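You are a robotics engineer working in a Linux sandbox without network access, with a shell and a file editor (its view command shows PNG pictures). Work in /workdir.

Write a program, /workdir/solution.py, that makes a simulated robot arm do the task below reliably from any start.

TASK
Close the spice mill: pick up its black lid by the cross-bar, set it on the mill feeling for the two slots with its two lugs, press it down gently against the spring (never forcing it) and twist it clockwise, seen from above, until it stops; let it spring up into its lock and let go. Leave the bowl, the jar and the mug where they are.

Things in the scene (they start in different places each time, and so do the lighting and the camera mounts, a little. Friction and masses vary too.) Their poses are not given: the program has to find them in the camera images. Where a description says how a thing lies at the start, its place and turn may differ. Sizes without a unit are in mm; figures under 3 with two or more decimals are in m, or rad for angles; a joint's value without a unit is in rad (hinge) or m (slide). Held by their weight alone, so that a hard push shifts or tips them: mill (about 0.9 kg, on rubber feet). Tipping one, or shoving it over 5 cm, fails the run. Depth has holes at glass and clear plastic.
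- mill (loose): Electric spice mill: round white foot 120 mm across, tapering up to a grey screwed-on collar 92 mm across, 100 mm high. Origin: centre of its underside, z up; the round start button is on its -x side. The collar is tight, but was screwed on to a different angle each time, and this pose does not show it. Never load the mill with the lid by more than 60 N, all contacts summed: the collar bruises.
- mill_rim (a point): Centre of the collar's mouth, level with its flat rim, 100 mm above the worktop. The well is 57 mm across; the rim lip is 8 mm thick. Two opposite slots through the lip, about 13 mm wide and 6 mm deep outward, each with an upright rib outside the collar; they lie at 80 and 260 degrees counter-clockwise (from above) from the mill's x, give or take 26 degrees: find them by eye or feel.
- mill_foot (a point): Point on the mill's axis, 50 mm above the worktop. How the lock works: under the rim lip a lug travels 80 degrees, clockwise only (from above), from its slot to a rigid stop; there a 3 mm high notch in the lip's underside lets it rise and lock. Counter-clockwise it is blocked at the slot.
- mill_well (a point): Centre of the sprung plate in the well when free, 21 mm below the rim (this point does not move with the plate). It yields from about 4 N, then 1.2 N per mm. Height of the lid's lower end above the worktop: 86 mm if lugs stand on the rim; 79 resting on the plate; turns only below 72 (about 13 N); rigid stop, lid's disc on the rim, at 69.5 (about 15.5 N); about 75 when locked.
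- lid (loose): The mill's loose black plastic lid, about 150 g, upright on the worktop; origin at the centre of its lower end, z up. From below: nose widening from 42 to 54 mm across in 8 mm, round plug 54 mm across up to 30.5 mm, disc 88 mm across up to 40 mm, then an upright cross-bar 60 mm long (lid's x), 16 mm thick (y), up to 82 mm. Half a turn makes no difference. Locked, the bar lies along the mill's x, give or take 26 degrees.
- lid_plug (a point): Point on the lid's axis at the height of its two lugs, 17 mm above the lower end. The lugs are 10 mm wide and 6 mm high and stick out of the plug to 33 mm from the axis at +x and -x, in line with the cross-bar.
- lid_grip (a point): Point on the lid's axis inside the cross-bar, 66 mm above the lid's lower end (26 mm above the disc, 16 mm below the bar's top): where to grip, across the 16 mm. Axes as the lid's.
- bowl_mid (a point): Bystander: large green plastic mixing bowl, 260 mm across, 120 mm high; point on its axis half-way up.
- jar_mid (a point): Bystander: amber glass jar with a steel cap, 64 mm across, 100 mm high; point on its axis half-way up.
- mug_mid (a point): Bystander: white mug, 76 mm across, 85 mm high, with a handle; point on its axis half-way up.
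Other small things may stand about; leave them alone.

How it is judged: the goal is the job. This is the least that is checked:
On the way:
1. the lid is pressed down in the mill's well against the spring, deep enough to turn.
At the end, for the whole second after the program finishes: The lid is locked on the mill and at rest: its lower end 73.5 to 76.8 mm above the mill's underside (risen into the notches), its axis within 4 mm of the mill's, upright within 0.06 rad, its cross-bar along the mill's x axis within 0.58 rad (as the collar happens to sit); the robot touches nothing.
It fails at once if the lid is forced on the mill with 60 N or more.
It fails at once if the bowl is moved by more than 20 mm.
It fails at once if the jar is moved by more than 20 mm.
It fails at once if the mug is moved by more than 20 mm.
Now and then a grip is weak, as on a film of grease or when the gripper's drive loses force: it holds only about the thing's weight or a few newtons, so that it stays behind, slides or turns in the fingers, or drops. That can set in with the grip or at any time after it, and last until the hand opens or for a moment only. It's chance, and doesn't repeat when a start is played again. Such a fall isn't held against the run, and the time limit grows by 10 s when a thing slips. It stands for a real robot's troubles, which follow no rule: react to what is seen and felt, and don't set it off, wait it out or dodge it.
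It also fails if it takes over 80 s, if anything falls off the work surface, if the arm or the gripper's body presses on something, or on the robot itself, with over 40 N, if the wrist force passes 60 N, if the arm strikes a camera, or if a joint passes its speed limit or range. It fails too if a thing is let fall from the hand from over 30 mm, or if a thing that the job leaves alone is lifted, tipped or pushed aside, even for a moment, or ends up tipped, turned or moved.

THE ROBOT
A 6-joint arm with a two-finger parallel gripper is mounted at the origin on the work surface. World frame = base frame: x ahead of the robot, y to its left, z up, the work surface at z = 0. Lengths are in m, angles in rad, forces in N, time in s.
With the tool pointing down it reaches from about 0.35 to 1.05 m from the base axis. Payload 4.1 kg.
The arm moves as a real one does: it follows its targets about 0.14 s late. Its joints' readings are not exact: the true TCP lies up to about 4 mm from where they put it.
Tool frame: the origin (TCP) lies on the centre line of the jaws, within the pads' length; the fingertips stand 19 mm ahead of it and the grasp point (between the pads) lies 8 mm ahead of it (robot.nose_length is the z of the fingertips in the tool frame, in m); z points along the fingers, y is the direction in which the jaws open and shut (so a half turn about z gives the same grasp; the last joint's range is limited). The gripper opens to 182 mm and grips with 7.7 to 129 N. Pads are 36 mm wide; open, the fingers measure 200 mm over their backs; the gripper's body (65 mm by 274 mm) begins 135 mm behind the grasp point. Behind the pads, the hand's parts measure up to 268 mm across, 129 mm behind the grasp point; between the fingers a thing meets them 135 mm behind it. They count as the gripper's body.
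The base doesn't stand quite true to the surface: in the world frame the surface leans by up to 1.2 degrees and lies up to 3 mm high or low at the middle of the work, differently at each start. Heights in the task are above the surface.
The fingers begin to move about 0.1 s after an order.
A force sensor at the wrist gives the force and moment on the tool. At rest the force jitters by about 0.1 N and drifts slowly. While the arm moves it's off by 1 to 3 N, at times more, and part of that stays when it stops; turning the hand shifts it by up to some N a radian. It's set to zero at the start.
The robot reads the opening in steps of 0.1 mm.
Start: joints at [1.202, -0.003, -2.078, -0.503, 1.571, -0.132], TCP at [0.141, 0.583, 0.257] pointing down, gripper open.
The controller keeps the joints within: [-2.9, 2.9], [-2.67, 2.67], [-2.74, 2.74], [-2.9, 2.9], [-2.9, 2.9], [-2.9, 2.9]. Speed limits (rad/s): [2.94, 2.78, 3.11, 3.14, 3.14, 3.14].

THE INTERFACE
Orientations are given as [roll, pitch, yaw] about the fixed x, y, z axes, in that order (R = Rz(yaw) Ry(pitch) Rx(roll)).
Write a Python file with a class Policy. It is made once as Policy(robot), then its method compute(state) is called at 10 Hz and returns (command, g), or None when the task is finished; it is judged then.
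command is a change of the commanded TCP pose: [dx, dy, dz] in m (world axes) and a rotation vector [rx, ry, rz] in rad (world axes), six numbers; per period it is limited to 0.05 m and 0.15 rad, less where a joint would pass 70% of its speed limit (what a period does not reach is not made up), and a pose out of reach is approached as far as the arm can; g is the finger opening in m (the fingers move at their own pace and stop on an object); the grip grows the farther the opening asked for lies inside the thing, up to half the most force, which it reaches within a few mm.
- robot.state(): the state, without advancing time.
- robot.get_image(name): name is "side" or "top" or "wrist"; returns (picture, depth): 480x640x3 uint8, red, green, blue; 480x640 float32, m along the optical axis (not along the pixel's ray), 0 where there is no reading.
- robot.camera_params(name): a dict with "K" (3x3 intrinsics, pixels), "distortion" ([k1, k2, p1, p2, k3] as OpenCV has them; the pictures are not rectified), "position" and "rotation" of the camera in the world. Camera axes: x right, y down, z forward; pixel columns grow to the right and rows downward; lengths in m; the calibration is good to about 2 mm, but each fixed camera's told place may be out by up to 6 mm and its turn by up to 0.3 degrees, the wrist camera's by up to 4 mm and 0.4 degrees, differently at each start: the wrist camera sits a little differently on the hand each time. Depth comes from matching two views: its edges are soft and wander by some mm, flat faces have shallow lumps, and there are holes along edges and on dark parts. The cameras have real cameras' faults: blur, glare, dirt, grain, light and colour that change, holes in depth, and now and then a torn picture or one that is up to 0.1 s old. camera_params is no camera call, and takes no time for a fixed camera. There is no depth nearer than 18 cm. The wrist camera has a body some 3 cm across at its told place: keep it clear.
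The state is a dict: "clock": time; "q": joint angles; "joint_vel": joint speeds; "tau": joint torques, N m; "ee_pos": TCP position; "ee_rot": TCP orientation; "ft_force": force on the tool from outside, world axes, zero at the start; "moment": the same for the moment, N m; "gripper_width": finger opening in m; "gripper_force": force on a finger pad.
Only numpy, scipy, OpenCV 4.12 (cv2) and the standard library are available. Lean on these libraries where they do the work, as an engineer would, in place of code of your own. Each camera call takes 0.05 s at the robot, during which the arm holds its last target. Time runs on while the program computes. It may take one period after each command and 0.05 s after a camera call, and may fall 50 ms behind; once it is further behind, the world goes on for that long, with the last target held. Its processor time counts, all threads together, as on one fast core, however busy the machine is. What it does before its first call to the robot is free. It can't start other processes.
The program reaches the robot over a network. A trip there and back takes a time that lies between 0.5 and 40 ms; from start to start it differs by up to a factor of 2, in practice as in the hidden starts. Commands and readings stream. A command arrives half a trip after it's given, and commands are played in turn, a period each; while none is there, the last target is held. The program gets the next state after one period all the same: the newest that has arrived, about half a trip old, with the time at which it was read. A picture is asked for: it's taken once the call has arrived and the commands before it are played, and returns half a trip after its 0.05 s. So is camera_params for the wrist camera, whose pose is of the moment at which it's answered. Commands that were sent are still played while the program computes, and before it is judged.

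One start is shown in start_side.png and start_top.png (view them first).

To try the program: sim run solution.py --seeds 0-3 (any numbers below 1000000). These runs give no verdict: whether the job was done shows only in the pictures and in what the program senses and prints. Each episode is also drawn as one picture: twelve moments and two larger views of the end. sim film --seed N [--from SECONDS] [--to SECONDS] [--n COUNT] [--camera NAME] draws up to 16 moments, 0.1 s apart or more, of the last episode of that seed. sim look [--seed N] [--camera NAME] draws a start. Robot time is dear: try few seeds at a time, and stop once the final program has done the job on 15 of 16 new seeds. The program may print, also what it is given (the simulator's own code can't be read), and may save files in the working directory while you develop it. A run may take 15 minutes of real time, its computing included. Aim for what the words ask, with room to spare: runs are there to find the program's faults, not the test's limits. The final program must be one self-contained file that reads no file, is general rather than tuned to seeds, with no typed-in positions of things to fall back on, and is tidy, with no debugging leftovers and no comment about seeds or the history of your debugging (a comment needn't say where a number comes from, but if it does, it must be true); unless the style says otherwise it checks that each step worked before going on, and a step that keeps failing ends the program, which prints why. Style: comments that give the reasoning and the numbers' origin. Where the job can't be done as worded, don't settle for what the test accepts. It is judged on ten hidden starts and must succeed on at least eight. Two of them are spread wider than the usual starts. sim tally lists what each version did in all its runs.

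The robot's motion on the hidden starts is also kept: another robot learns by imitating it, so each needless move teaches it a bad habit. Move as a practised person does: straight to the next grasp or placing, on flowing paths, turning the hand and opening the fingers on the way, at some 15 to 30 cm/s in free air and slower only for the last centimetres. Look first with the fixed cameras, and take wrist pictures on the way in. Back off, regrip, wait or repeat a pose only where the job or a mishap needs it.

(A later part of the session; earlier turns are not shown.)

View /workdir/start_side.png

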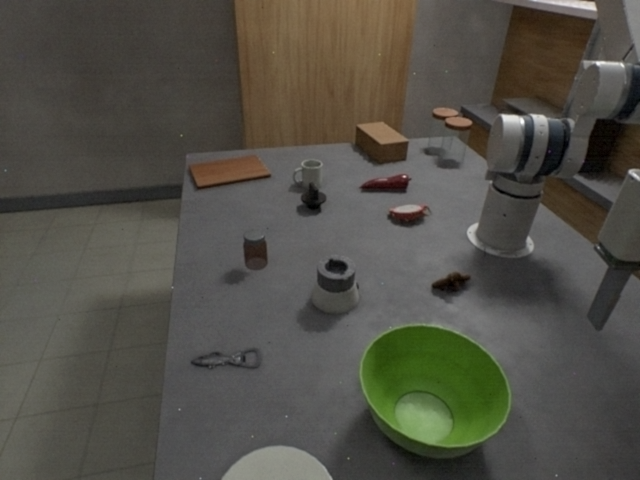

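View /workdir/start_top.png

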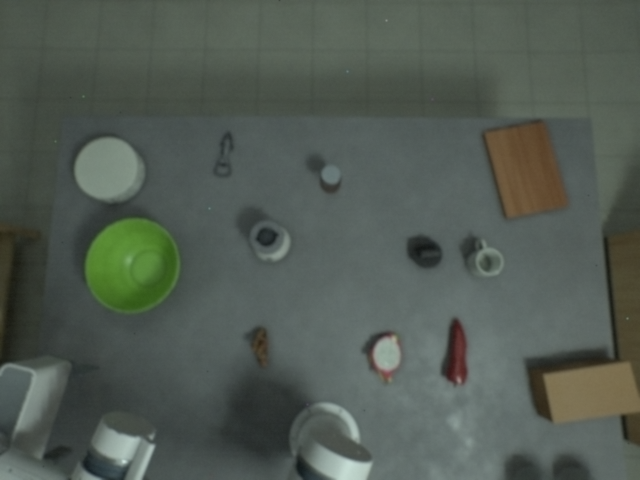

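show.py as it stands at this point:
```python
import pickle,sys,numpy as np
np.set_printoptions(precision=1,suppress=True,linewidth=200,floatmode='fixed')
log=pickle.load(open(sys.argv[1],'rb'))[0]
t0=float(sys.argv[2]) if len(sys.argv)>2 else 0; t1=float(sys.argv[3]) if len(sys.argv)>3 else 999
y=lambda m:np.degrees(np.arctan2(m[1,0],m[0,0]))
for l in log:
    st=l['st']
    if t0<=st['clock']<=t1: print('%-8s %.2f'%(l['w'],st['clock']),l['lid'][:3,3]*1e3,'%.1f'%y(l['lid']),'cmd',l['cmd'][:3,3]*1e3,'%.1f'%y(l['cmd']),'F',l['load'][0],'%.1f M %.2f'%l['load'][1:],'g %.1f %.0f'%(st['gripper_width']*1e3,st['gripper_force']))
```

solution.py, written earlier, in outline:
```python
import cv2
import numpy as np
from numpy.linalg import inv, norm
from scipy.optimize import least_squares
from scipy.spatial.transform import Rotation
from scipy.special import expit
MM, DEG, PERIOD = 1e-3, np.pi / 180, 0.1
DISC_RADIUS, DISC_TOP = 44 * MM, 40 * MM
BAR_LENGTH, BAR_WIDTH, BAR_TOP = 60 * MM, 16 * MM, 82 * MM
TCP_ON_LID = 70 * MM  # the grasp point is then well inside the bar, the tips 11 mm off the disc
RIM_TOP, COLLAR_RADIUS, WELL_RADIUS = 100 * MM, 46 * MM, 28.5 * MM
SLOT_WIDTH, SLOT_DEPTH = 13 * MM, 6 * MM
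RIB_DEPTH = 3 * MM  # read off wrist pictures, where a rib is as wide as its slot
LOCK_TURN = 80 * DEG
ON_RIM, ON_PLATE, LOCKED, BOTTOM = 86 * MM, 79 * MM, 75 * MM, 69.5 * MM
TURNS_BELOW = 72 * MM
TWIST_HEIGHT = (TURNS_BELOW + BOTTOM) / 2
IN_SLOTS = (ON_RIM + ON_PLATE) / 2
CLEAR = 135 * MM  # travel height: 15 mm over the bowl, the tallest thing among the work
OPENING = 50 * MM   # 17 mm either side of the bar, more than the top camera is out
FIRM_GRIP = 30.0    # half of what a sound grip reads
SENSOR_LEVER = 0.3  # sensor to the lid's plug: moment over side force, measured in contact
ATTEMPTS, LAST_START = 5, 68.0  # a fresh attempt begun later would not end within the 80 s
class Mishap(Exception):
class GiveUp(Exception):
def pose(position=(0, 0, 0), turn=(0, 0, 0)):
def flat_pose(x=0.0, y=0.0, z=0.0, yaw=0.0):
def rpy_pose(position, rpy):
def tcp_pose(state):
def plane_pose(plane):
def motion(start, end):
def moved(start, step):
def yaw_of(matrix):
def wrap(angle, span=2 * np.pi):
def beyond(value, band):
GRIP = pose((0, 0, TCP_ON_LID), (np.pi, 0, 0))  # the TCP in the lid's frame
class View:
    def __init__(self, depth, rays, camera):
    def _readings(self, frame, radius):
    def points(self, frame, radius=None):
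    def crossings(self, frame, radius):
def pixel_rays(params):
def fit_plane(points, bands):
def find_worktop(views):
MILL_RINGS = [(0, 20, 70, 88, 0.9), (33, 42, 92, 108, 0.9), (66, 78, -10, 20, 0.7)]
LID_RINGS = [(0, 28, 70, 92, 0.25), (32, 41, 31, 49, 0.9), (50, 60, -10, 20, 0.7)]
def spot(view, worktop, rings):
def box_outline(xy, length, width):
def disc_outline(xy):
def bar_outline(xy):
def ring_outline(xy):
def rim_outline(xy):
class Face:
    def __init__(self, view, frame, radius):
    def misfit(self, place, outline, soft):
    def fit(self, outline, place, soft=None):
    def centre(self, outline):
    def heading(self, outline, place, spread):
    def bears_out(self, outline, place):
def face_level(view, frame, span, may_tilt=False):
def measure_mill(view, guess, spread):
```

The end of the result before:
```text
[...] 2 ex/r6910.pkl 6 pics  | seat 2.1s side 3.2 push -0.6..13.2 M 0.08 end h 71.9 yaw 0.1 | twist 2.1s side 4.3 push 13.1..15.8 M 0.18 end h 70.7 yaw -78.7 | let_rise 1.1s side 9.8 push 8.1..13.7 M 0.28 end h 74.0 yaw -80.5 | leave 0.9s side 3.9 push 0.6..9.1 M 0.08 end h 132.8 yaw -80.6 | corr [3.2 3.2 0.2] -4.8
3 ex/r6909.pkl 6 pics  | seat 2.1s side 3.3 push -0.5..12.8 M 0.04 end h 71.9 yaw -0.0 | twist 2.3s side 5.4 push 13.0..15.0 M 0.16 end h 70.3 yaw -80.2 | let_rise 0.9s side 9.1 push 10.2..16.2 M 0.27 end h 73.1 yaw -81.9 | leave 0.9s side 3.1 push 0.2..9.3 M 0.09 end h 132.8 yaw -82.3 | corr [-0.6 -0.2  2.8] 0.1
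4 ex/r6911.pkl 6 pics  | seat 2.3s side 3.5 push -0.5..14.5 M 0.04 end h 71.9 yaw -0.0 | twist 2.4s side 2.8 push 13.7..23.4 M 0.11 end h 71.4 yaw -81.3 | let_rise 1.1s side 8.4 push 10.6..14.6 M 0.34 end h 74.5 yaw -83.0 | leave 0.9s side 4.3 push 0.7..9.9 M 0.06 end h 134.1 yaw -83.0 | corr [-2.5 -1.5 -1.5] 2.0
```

```bash
cd /workdir; python3 show.py ex/r6908.pkl 7 14; python3 show.py ex/r6911.pkl 9.5 13.6
```

```text
carry    7.12 [  1.8  -2.2 114.9] 2.3 cmd [  1.6   0.3 103.6] 1.2 F [ 0.2 -0.2] 0.7 M -0.02 g 15.7 64
carry    7.22 [  0.2  -3.3 112.8] 2.3 cmd [  0.5   0.1 101.7] 0.4 F [ 0.5 -0.2] 1.0 M -0.01 g 15.7 64
seat     7.32 [  0.6  -2.2 107.9] 1.6 cmd [-0.0 -0.0 98.0] 0.0 F [-0.0  0.1] -0.3 M -0.00 g 15.7 64
seat     7.42 [  0.4  -1.0 103.7] 0.7 cmd [-0.0 -0.0 95.0] 0.0 F [-0.0 -0.0] -0.6 M -0.01 g 15.7 64
seat     7.52 [ -0.1  -0.8 100.4] 0.3 cmd [-0.0 -0.0 92.0] 0.0 F [ 0.1 -0.0] 0.2 M -0.01 g 15.7 64
seat     7.62 [ 0.0 -0.6 96.9] 0.1 cmd [-0.0 -0.0 89.5] 0.0 F [0.0 0.0] -0.8 M 0.00 g 15.7 64
seat     7.72 [ 0.2 -0.5 93.7] 0.0 cmd [-0.0 -0.0 87.5] 0.0 F [ 0.0 -0.1] 0.0 M -0.00 g 15.7 64
seat     7.82 [ 0.1 -0.0 91.0] 0.0 cmd [-0.0 -0.0 85.9] 0.0 F [-0.0 -0.0] 0.3 M 0.01 g 15.7 64
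seat     7.92 [ 0.1  0.0 88.8] -0.0 cmd [-0.0 -0.0 84.5] 0.0 F [-0.0 -0.0] -0.3 M 0.01 g 15.7 64
seat     8.02 [ 0.1 -0.0 87.2] -0.0 cmd [-0.0 -0.0 83.1] 0.0 F [-0.2 -0.0] 1.2 M -0.01 g 15.7 64
seat     8.12 [-0.3 -0.2 86.1] -0.0 cmd [ 0.1  0.2 81.7] 0.0 F [-2.8 -1.1] 1.5 M -0.04 g 15.7 64
seat     8.22 [ 0.2  0.1 84.3] -0.0 cmd [ 0.1  0.4 80.3] -0.1 F [-2.8 -1.9] 0.2 M -0.10 g 15.7 64
seat     8.32 [ 0.4  0.3 82.7] -0.0 cmd [ 0.1  0.7 78.9] -0.2 F [-2.9 -1.9] 0.7 M -0.08 g 15.7 64
seat     8.42 [ 0.4  0.3 81.3] -0.1 cmd [ 0.1  0.9 77.5] -0.2 F [-2.8 -1.8] 1.0 M -0.08 g 15.7 64
seat     8.52 [ 0.4  0.3 80.2] -0.2 cmd [ 0.2  1.3 76.1] -0.3 F [-4.3 -0.8] 5.3 M -0.09 g 15.7 64
seat     8.62 [ 0.2  0.2 79.2] -0.2 cmd [ 0.4  1.6 74.7] -0.5 F [-4.7 -1.4] 6.1 M -0.12 g 15.7 64
seat     8.72 [ 0.3  0.2 78.0] -0.3 cmd [ 0.4  2.0 73.4] -0.6 F [-3.8 -1.8] 7.3 M -0.08 g 15.7 64
seat     8.82 [ 0.2  0.1 76.9] -0.4 cmd [ 0.5  2.3 72.3] -0.6 F [-3.4 -1.9] 8.8 M -0.05 g 15.7 64
seat     8.92 [-0.1  0.4 75.9] -0.5 cmd [ 0.6  2.2 71.3] -0.6 F [-0.6  2.1] 9.0 M -0.03 g 15.7 64
seat     9.02 [-0.4  0.6 75.0] -0.5 cmd [ 0.7  2.1 70.4] -0.6 F [-0.2  2.4] 9.6 M -0.01 g 15.7 64
seat     9.12 [-0.4  0.6 74.1] -0.5 cmd [ 0.9  2.0 69.7] -0.6 F [-0.8  2.6] 11.0 M -0.03 g 15.7 64
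seat     9.22 [-0.5  0.6 73.2] -0.5 cmd [ 1.1  2.0 69.2] -0.6 F [-1.2  2.5] 12.4 M -0.02 g 15.7 64
seat     9.32 [-0.5  0.6 72.6] -0.6 cmd [ 1.3  2.0 68.7] -0.6 F [-1.6  2.5] 12.7 M -0.01 g 15.7 64
seat     9.42 [-0.5  0.5 72.1] -0.6 cmd [ 1.5  2.0 68.2] -0.6 F [-1.8  2.4] 13.2 M -0.02 g 15.7 64
seat     9.52 [-0.5  0.5 71.7] -0.6 cmd [ 1.7  2.0 67.7] -0.6 F [-1.7  2.4] 13.9 M -0.01 g 15.7 64
twist    9.62 [-0.5  0.5 71.3] -0.6 cmd [ 1.9  2.0 67.5] -1.8 F [-1.5  2.3] 14.5 M -0.02 g 15.7 64
twist    9.72 [-0.7  0.4 71.1] -0.8 cmd [ 2.0  2.1 67.4] -4.2 F [-1.9  1.2] 17.0 M -0.01 g 15.7 64
twist    9.82 [-0.9  0.3 71.2] -1.8 cmd [ 1.9  2.1 67.3] -7.8 F [-0.7 -1.2] 15.8 M 0.06 g 15.7 64
twist    9.92 [-1.0  0.2 71.2] -3.9 cmd [ 1.8  2.2 67.1] -12.6 F [-0.1 -1.7] 15.2 M 0.07 g 15.7 64
twist    10.02 [-1.0  0.1 71.2] -7.1 cmd [ 1.8  2.2 67.0] -18.6 F [-0.4 -1.5] 15.9 M 0.08 g 15.7 64
twist    10.12 [-0.9  0.1 71.1] -11.5 cmd [ 1.8  2.3 67.2] -24.6 F [-2.0 -0.8] 18.5 M 0.15 g 15.7 64
twist    10.22 [-0.9 -0.1 71.1] -17.0 cmd [ 1.9  2.5 67.4] -30.6 F [-2.3 -0.2] 19.4 M 0.15 g 15.7 64
twist    10.32 [-0.8 -0.1 71.0] -22.8 cmd [ 1.9  2.6 67.6] -36.6 F [-2.3 -1.1] 19.3 M 0.17 g 15.7 64
twist    10.42 [-0.6 -0.2 71.0] -28.7 cmd [ 1.9  2.7 67.9] -42.6 F [-1.4 -1.2] 19.3 M 0.15 g 15.7 64
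twist    10.52 [-0.5 -0.2 71.0] -34.7 cmd [ 1.9  2.8 68.1] -48.6 F [-1.3 -1.8] 19.5 M 0.13 g 15.7 64
twist    10.62 [-0.5 -0.3 71.0] -40.7 cmd [ 1.7  2.9 68.4] -54.6 F [-0.7 -2.8] 19.5 M 0.14 g 15.7 64
twist    10.72 [-0.5 -0.3 71.0] -46.7 cmd [ 1.7  2.9 68.7] -60.6 F [-0.7 -0.9] 20.3 M 0.14 g 15.7 64
twist    10.82 [-0.8  0.0 70.9] -52.7 cmd [ 1.9  3.0 69.0] -66.4 F [-2.7  2.7] 20.2 M 0.22 g 15.7 64
twist    10.92 [-0.8 -0.0 70.9] -58.7 cmd [ 2.2  2.9 69.3] -70.6 F [-1.1  3.5] 19.7 M 0.21 g 15.7 64
twist    11.02 [-0.8 -0.1 70.9] -64.3 cmd [ 2.5  2.7 69.5] -73.6 F [-0.0  3.8] 18.8 M 0.19 g 15.7 64
twist    11.12 [-0.7 -0.1 70.9] -68.9 cmd [ 2.6  2.7 70.1] -75.7 F [0.1 2.4] 23.0 M 0.22 g 15.7 64
twist    11.22 [-0.7 -0.1 70.8] -72.3 cmd [ 2.6  2.7 70.9] -77.3 F [-0.7  0.6] 25.0 M 0.25 g 15.7 64
twist    11.32 [-0.6 -0.1 70.9] -74.8 cmd [ 2.6  2.7 71.1] -78.4 F [-0.2  0.6] 18.8 M 0.14 g 15.7 64
twist    11.42 [-0.7 -0.2 71.2] -76.6 cmd [ 2.7  2.6 71.2] -79.3 F [-0.4  1.8] 13.4 M 0.10 g 15.7 64
twist    11.52 [-0.7 -0.3 71.5] -77.9 cmd [ 2.8  2.5 71.2] -80.2 F [-0.4  2.3] 13.3 M 0.09 g 15.7 64
twist    11.62 [-0.8 -0.4 71.7] -79.0 cmd [ 3.0  2.4 71.1] -81.1 F [-0.1  2.5] 12.8 M 0.10 g 15.7 64
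twist    11.72 [-0.8 -0.4 71.8] -79.9 cmd [ 3.3  2.4 71.1] -82.0 F [-1.4  3.7] 12.5 M 0.25 g 15.7 64
twist    11.82 [-0.4 -0.2 71.5] -80.8 cmd [ 3.5  2.2 71.1] -82.9 F [0.4 3.6] 14.8 M 0.24 g 15.7 64
twist    11.92 [-0.1 -0.0 71.4] -81.7 cmd [ 4.0  2.0 71.2] -83.8 F [-0.9  5.2] 15.4 M 0.32 g 15.7 64
let_rise 12.02 [ 0.2  0.1 71.2] -82.6 cmd [ 4.6  1.8 72.4] -83.3 F [-1.7  7.7] 15.9 M 0.41 g 15.7 64
let_rise 12.12 [ 0.2  0.2 71.3] -83.3 cmd [ 4.9  1.5 73.6] -83.0 F [-0.1  4.7] 11.9 M 0.36 g 15.7 64
let_rise 12.22 [ 0.3  0.4 71.9] -83.4 cmd [ 5.0  1.2 74.8] -82.7 F [2.0 2.9] 10.6 M 0.29 g 15.7 64
let_rise 12.32 [ 0.5  0.6 72.8] -83.4 cmd [ 4.7  0.7 75.8] -82.5 F [4.2 0.7] 9.7 M 0.26 g 15.7 64
let_rise 12.42 [ 0.8  0.9 73.5] -83.4 cmd [ 4.1  0.1 76.7] -82.5 F [ 6.7 -1.8] 9.0 M 0.17 g 15.7 64
let_rise 12.52 [ 1.3  1.4 73.6] -83.2 cmd [ 3.4 -0.5 77.4] -82.5 F [ 7.4 -2.7] 10.0 M 0.13 g 15.9 64
let_rise 12.62 [ 1.8  1.7 73.5] -83.1 cmd [ 2.6 -0.9 78.3] -82.5 F [ 8.9 -3.5] 13.0 M 0.15 g 15.9 64
let_rise 12.72 [ 2.0  1.9 73.5] -83.1 cmd [ 1.7 -1.3 79.1] -82.5 F [ 8.2 -3.5] 11.3 M 0.15 g 15.9 64
let_rise 12.82 [ 2.0  2.0 73.7] -83.1 cmd [ 0.9 -1.8 79.9] -82.5 F [ 6.7 -3.0] 8.4 M 0.13 g 15.9 64
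let_rise 12.92 [ 1.9  1.8 74.1] -83.1 cmd [ 0.2 -2.3 80.5] -82.5 F [ 2.7 -1.5] 8.6 M 0.09 g 15.7 64
let_rise 13.02 [ 1.7  1.7 74.6] -83.0 cmd [-0.4 -2.9 81.1] -82.5 F [-0.4 -0.5] 9.3 M 0.07 g 15.7 64
leave    13.12 [ 1.4  1.4 75.2] -83.0 cmd [-0.4 -2.9 81.1] -82.5 F [-2.4  0.4] 9.5 M 0.02 g 15.7 64
leave    13.22 [ 1.0  1.1 75.7] -83.0 cmd [-0.4 -2.9 81.1] -82.5 F [-3.7  1.7] 8.7 M 0.06 g 15.7 64
leave    13.32 [ 1.3  1.4 75.6] -83.0 cmd [-0.4 -2.9 85.0] -82.5 F [-0.1  0.1] 1.1 M 0.01 g 31.3 0
leave    13.47 [ 0.2  0.4 77.4] -82.9 cmd [-0.4 -2.9 95.0] -82.5 F [ 0.0 -0.1] 0.9 M 0.02 g 49.1 0
leave    13.57 [-0.1  0.2 81.1] -82.8 cmd [ -0.4  -2.9 108.6] -82.5 F [-0.0 -0.0] 0.3 M 0.00 g 49.8 0
leave    13.67 [-0.6 -0.1 90.3] -82.8 cmd [ -0.4  -2.9 123.5] -82.5 F [-0.0  0.0] 0.1 M 0.04 g 50.0 0
leave    13.77 [ -1.6  -0.8 104.5] -82.8 cmd [ -0.4  -2.9 137.2] -82.5 F [-0.0 -0.0] 0.6 M 0.01 g 50.0 0
leave    13.87 [ -2.4  -1.4 119.9] -82.8 cmd [ -0.4  -2.9 147.2] -82.5 F [-0.0  0.0] 0.9 M 0.03 g 50.0 0
leave    13.97 [ -2.9  -1.6 134.3] -82.8 cmd [ -0.4  -2.9 151.1] -82.5 F [-0.0  0.0] 1.7 M 0.03 g 50.0 0
seat     9.53 [-0.2 -0.7 72.3] -0.0 cmd [ 0.1  1.4 68.9] 0.0 F [-0.8  2.8] 14.2 M -0.03 g 15.7 64
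seat     9.63 [-0.2 -0.7 71.9] -0.0 cmd [ 0.3  1.5 68.4] 0.0 F [-0.8  2.7] 14.5 M -0.04 g 15.7 64
twist    9.73 [-0.2 -0.7 71.5] -0.0 cmd [ 0.5  1.6 68.2] -1.2 F [-0.8  2.7] 14.8 M -0.04 g 15.7 64
twist    9.83 [-0.2 -0.7 71.1] -0.0 cmd [ 0.6  1.7 68.1] -3.6 F [-0.6  2.6] 15.1 M -0.03 g 15.7 64
twist    9.93 [-0.3 -0.9 71.0] -0.9 cmd [ 0.6  1.8 68.0] -7.2 F [-2.2  0.2] 17.5 M 0.05 g 15.7 64
twist    10.03 [-0.3 -1.1 71.0] -3.0 cmd [ 0.5  1.9 68.0] -12.0 F [-1.3 -0.3] 16.4 M 0.05 g 15.7 64
twist    10.13 [-0.2 -1.1 71.0] -6.3 cmd [ 0.5  2.0 67.9] -18.0 F [-1.4 -0.5] 17.9 M 0.05 g 15.7 64
twist    10.23 [-0.1 -1.2 71.0] -10.7 cmd [ 0.5  2.0 68.0] -24.0 F [-1.5 -0.5] 18.7 M 0.06 g 15.7 64
twist    10.33 [-0.0 -1.2 70.9] -16.2 cmd [ 0.4  2.1 68.3] -30.0 F [-1.8 -0.4] 19.8 M 0.09 g 15.7 64
twist    10.43 [ 0.1 -1.3 70.9] -22.0 cmd [ 0.4  2.2 68.8] -36.0 F [-1.9 -0.4] 22.0 M 0.09 g 15.7 64
twist    10.53 [ 0.2 -1.3 70.8] -27.9 cmd [ 0.3  2.4 69.4] -42.0 F [-2.0 -0.1] 22.6 M 0.11 g 15.7 64
twist    10.63 [ 0.3 -1.4 70.8] -33.9 cmd [ 0.3  2.5 70.0] -48.0 F [-1.9  0.2] 23.2 M 0.11 g 15.7 64
twist    10.73 [ 0.4 -1.5 70.8] -39.9 cmd [ 0.3  2.5 70.7] -54.0 F [-1.5  0.6] 23.4 M 0.10 g 15.7 64
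twist    10.83 [ 0.5 -1.5 70.9] -45.9 cmd [ 0.3  2.5 70.8] -60.0 F [0.2 0.4] 14.4 M 0.01 g 15.7 64
twist    10.93 [ 0.5 -1.6 71.5] -51.9 cmd [ 0.3  2.5 70.8] -66.0 F [-0.2  0.6] 14.1 M 0.01 g 15.7 64
twist    11.03 [ 0.5 -1.8 72.0] -57.9 cmd [ 0.3  2.5 70.7] -70.3 F [-0.0  0.5] 14.6 M 0.01 g 15.7 64
twist    11.13 [ 0.5 -1.9 72.1] -63.6 cmd [ 0.3  2.5 70.5] -73.4 F [0.1 0.3] 14.2 M 0.02 g 15.7 64
twist    11.23 [ 0.5 -1.8 71.9] -68.3 cmd [ 0.3  2.5 70.3] -75.6 F [0.4 0.3] 14.1 M 0.02 g 15.7 64
twist    11.33 [ 0.5 -1.7 71.8] -71.8 cmd [ 0.3  2.5 70.2] -77.2 F [0.6 0.1] 13.7 M 0.01 g 15.7 64
twist    11.43 [ 0.6 -1.6 71.7] -74.3 cmd [ 0.3  2.5 70.2] -78.3 F [0.7 0.1] 13.9 M 0.03 g 15.7 64
twist    11.53 [ 0.6 -1.5 71.6] -76.2 cmd [ 0.3  2.5 70.2] -79.2 F [0.7 0.1] 13.9 M 0.02 g 15.7 64
twist    11.63 [ 0.6 -1.4 71.5] -77.5 cmd [ 0.3  2.5 70.2] -80.1 F [0.7 0.1] 13.9 M 0.02 g 15.7 64
twist    11.73 [ 0.6 -1.4 71.4] -78.6 cmd [ 0.3  2.5 70.2] -81.0 F [0.8 0.1] 14.3 M 0.02 g 15.7 64
twist    11.83 [ 0.5 -1.4 71.4] -79.5 cmd [ 0.3  2.5 70.2] -81.9 F [0.7 0.1] 14.4 M 0.02 g 15.7 64
twist    11.93 [ 0.5 -1.4 71.4] -80.4 cmd [ 0.3  2.5 70.2] -82.8 F [0.6 0.2] 14.8 M 0.02 g 15.7 64
twist    12.03 [ 0.5 -1.4 71.4] -81.3 cmd [ 0.3  2.5 70.2] -83.7 F [0.9 0.5] 14.5 M 0.05 g 15.7 64
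let_rise 12.13 [ 0.6 -1.4 71.4] -82.2 cmd [ 0.5  2.5 71.4] -83.6 F [2.1 2.6] 14.6 M 0.18 g 15.7 64
let_rise 12.23 [ 0.6 -1.4 71.4] -82.9 cmd [ 0.7  2.4 72.6] -83.3 F [1.8 2.0] 14.4 M 0.34 g 15.7 64
let_rise 12.33 [ 0.6 -1.2 71.7] -83.1 cmd [ 0.9  2.0 73.8] -83.1 F [ 4.5 -0.5] 12.2 M 0.26 g 15.7 64
let_rise 12.43 [ 0.6 -0.6 72.3] -83.2 cmd [ 1.0  1.3 75.0] -83.0 F [ 5.1 -1.7] 12.2 M 0.24 g 15.7 64
let_rise 12.53 [ 0.6  0.2 72.7] -83.2 cmd [ 0.8  0.3 76.1] -83.0 F [ 6.4 -3.1] 11.2 M 0.10 g 15.7 64
let_rise 12.63 [ 0.7  1.1 72.7] -83.2 cmd [ 0.5 -0.7 77.3] -83.0 F [ 7.6 -3.5] 13.0 M -0.00 g 15.7 64
let_rise 12.73 [ 0.7  1.8 72.6] -83.1 cmd [ 0.1 -1.8 78.4] -83.0 F [ 7.2 -3.5] 11.5 M -0.02 g 15.7 64
let_rise 12.83 [ 0.7  1.8 73.0] -83.0 cmd [-0.2 -2.8 79.4] -83.0 F [ 3.9 -1.9] 11.1 M 0.01 g 15.7 64
let_rise 12.93 [ 0.7  1.7 73.4] -83.0 cmd [-0.3 -3.7 80.3] -83.0 F [ 0.6 -0.2] 11.4 M 0.02 g 15.7 64
let_rise 13.03 [ 0.7  1.5 73.8] -83.0 cmd [-0.4 -4.6 81.1] -83.0 F [-1.9  1.1] 11.4 M 0.03 g 15.7 64
let_rise 13.13 [ 0.7  0.9 74.5] -83.0 cmd [-0.4 -5.4 81.7] -83.0 F [-1.7  2.0] 10.6 M 0.03 g 15.7 64
leave    13.23 [ 0.6  0.1 75.3] -83.0 cmd [-0.4 -5.4 81.7] -83.0 F [-1.2  3.2] 9.9 M 0.02 g 15.7 64
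leave    13.33 [ 0.6 -0.6 75.9] -83.0 cmd [-0.4 -5.4 81.7] -83.0 F [-0.9  4.2] 8.2 M 0.06 g 15.7 64
leave    13.43 [ 0.6 -0.2 75.7] -83.0 cmd [-0.4 -5.4 85.5] -83.0 F [0.1 0.2] 1.3 M -0.03 g 31.3 0
leave    13.58 [ 0.4 -2.2 78.5] -83.0 cmd [-0.4 -5.4 95.5] -83.0 F [0.2 0.2] 1.2 M -0.01 g 49.1 0
```

```bash
cd /workdir; cat > t5.py <<'E'
from solution import *
import pickle,sys
rows=[]
def draw(view,pic,F,outline,P):
    g=np.mgrid[-58:58:.25,-58:58:.25].reshape(2,-1).T*1e-3; T=inv(view.camera)@F; X=np.c_[g,0*g[:,0]]@T[:3,:3].T+T[:3,3]
    uv=cv2.projectPoints(X,np.zeros(3),np.zeros(3),P['K'],P['distortion'])[0].reshape(464,464,2).astype(np.float32)
    im=cv2.remap(pic[...,::-1].copy(),uv,None,1); e=abs(outline(g)).reshape(464,464)<.00013; im[e]=(0,0,255)
    d=cv2.remap(view.depth,uv,None,0); h=(1-d/X[:,2].reshape(464,464))*(inv(F)@view.camera)[2,3]
    lab=np.zeros_like(im); lab[(d>0)&(h<-.005)]=(200,80,0); lab[(d>0)&(h>=-.005)]=255; lab[(d>0)&(h>.01)]=90; lab[e]=(0,0,255)
    return [im,lab]
for fn in sys.argv[1:]:
    log,views,W,M,PP=pickle.load(open(fn,'rb'))
    t,n,(pic,depth),cam,mill,lid,hold=views[-2]; v=View(depth,pixel_rays(PP['wrist']),cam); tcp=cam@inv(M)
    l=measure_lid(v,tcp@hold,True,True); m=measure_mill(v,mill,.25)
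    rows.append(np.hstack(draw(v,pic,l@flat_pose(z=.04),disc_outline,PP['wrist'])+draw(v,pic,m@flat_pose(z=.1),rim_outline,PP['wrist'])))
cv2.imwrite('a.png',np.vstack(rows))
E
python3 t5.py ex/r6908.pkl ex/r6909.pkl ex/r6910.pkl ex/r6911.pkl
```

View /workdir/a.png

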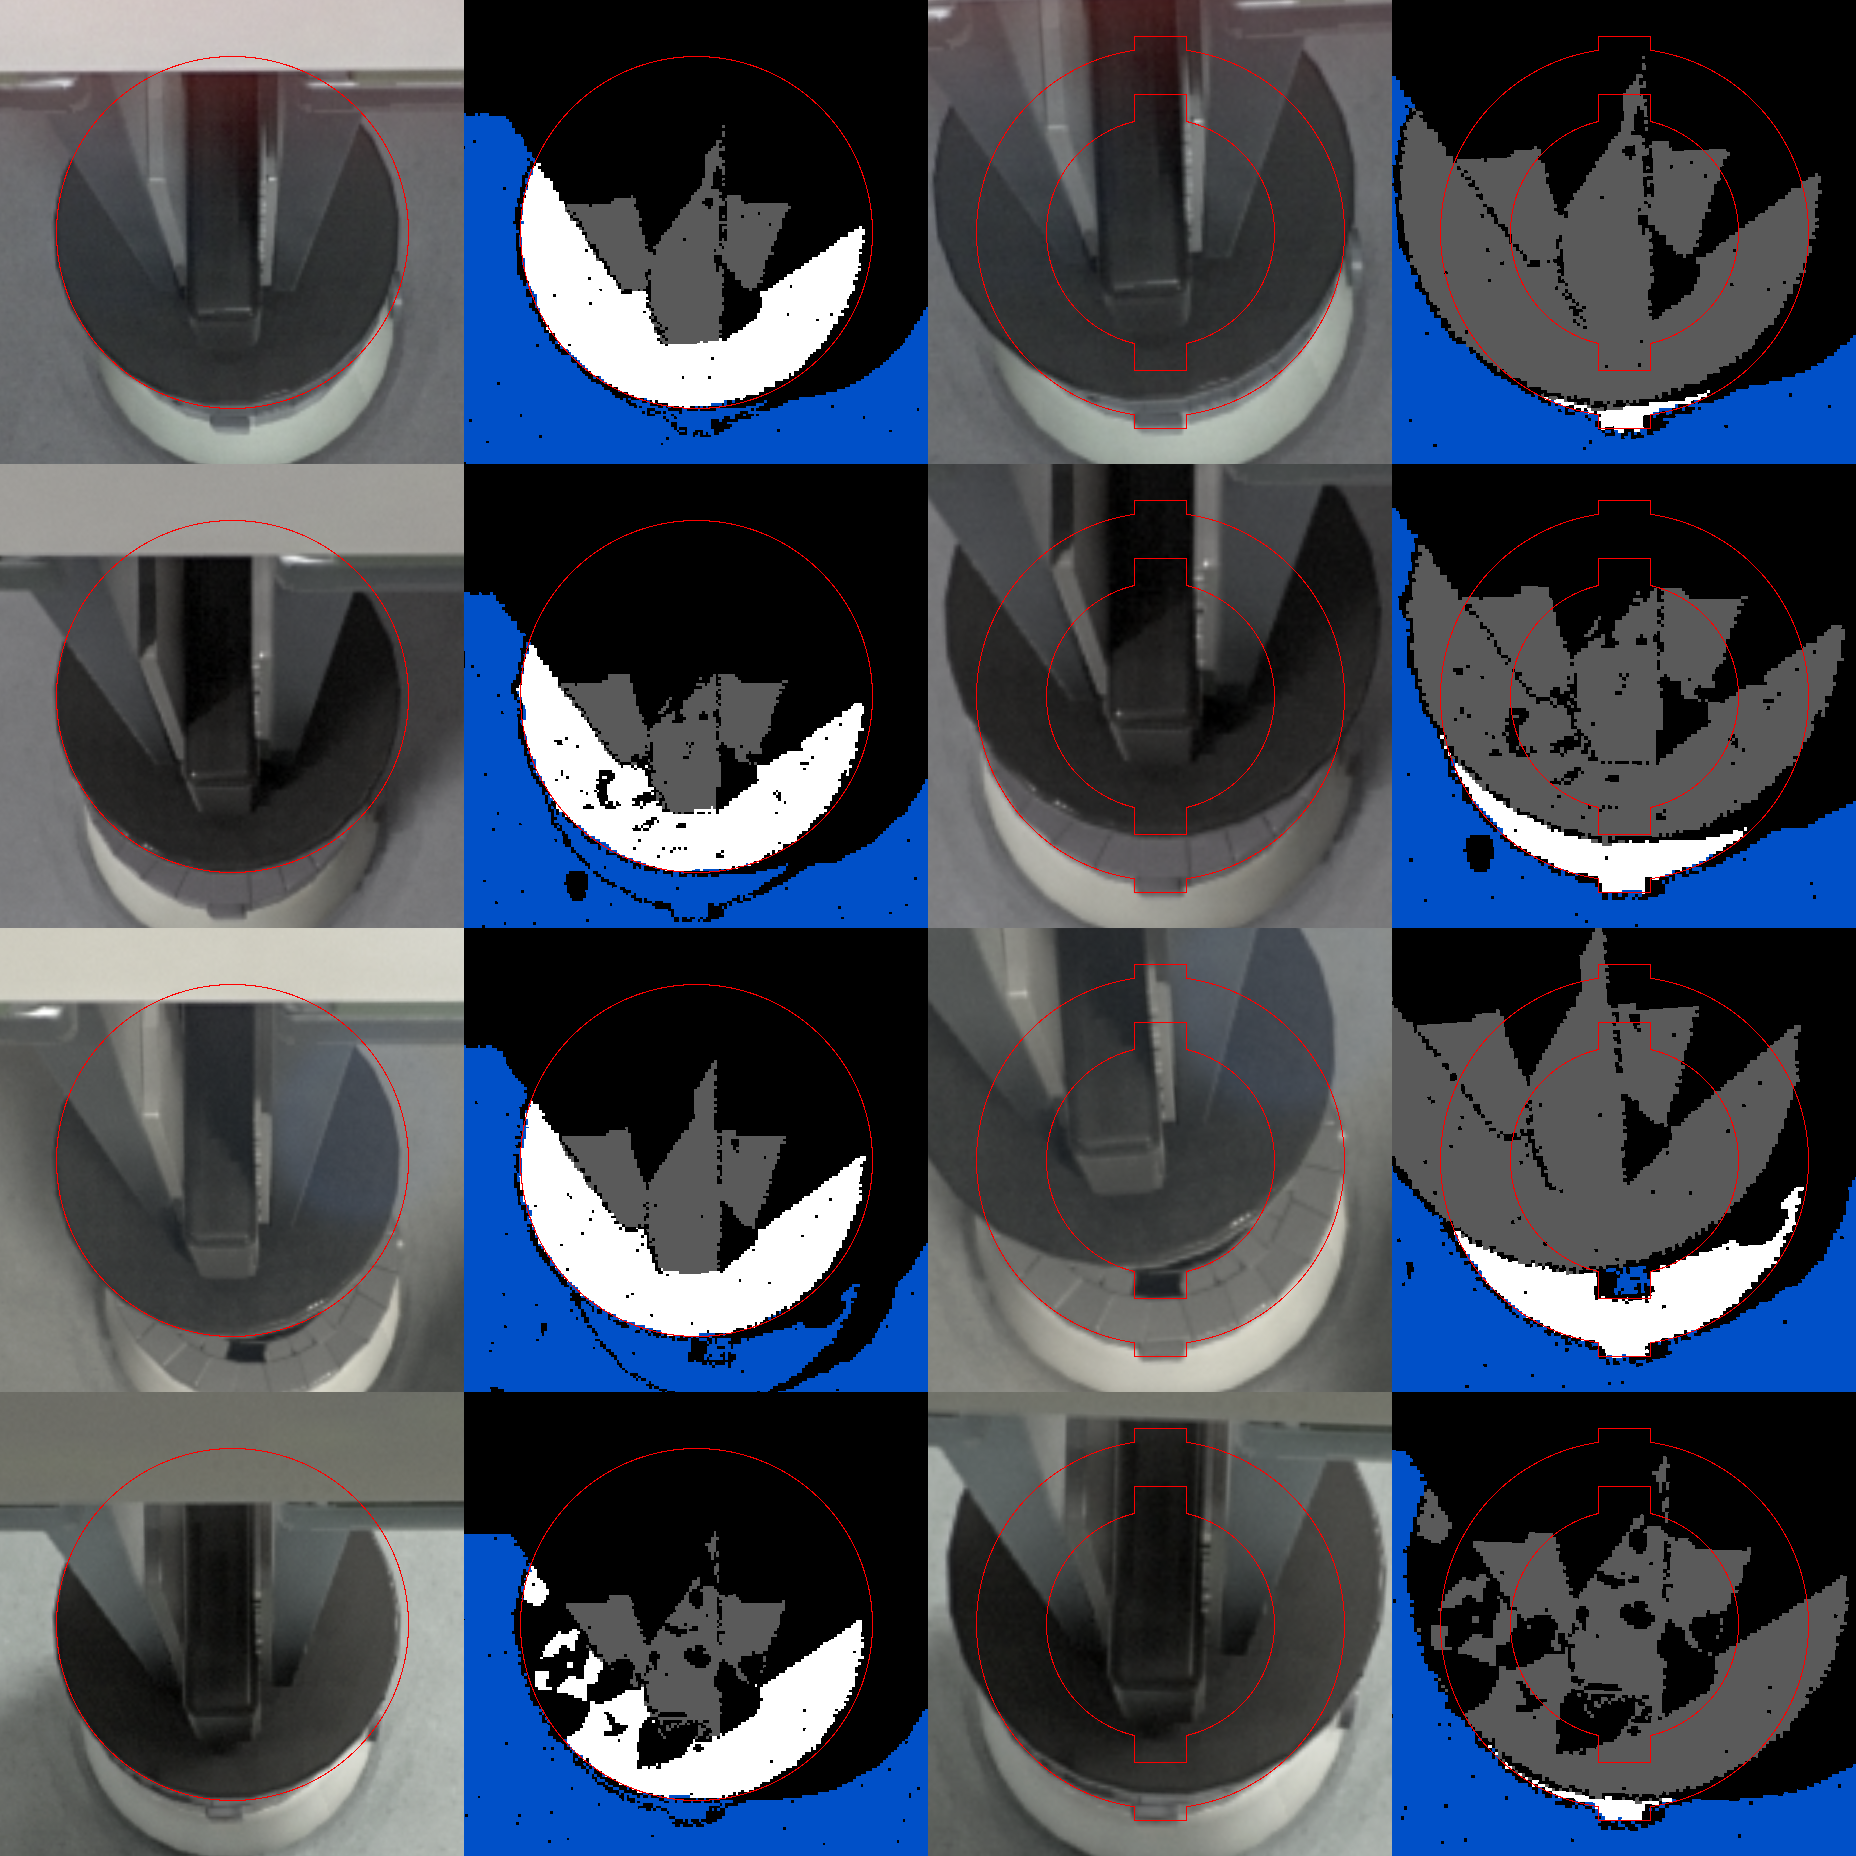

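```bash
cd /workdir; cat > t6.py <<'E'
import solution as S
from solution import *
import pickle,sys
np.set_printoptions(precision=1,suppress=True,linewidth=200)
for r in (44,43.3,43,42.6):
  S.DISC_RADIUS=r*MM;o=[]
  for fn in sys.argv[1:]:
    log,views,W,M,PP=pickle.load(open(fn,'rb'))
    t,n,(pic,depth),cam,mill,lid,hold=views[-2]; v=View(depth,pixel_rays(PP['wrist']),cam); tcp=cam@inv(M)
    l=inv(tcp)@measure_lid(v,tcp@hold,True,True); o.append(np.r_[(l@flat_pose(z=.04))[:3,3]*1e3,l[:2,2]/DEG])
  print(r,*o)
E
python3 t6.py ex/r6908.pkl ex/r6909.pkl ex/r6910.pkl ex/r6911.pkl ex/r5920.pkl
```

```text
44 [ 0.2 -1.2 31.2  0.2 -0.5] [-2.6 -1.4 32.3  0.3  0.1] [-1.4 -1.2 30.9 -0.  -0.5] [ 0.6 -1.3 30.6  0.8 -0.3] [ 0.5 -1.6 30.5  0.9 -0.1]
43.3 [ 0.7 -0.6 31.2  0.2 -0.5] [-1.9 -1.  32.3  0.3  0.1] [-0.8 -0.6 30.9 -0.  -0.5] [ 1.2 -0.8 30.6  0.8 -0.3] [ 1.1 -1.1 30.5  0.9 -0.1]
43 [ 1.  -0.4 31.2  0.2 -0.5] [-1.6 -0.8 32.3  0.3  0.1] [-0.5 -0.4 30.9 -0.  -0.5] [ 1.5 -0.7 30.6  0.8 -0.3] [ 1.5 -0.9 30.5  0.9 -0.1]
42.6 [ 1.4 -0.2 31.2  0.2 -0.5] [-1.1 -0.6 32.3  0.3  0.1] [-0.1 -0.2 30.9 -0.  -0.5] [ 2.  -0.6 30.6  0.8 -0.3] [ 1.9 -0.8 30.5  0.9 -0.1]
```

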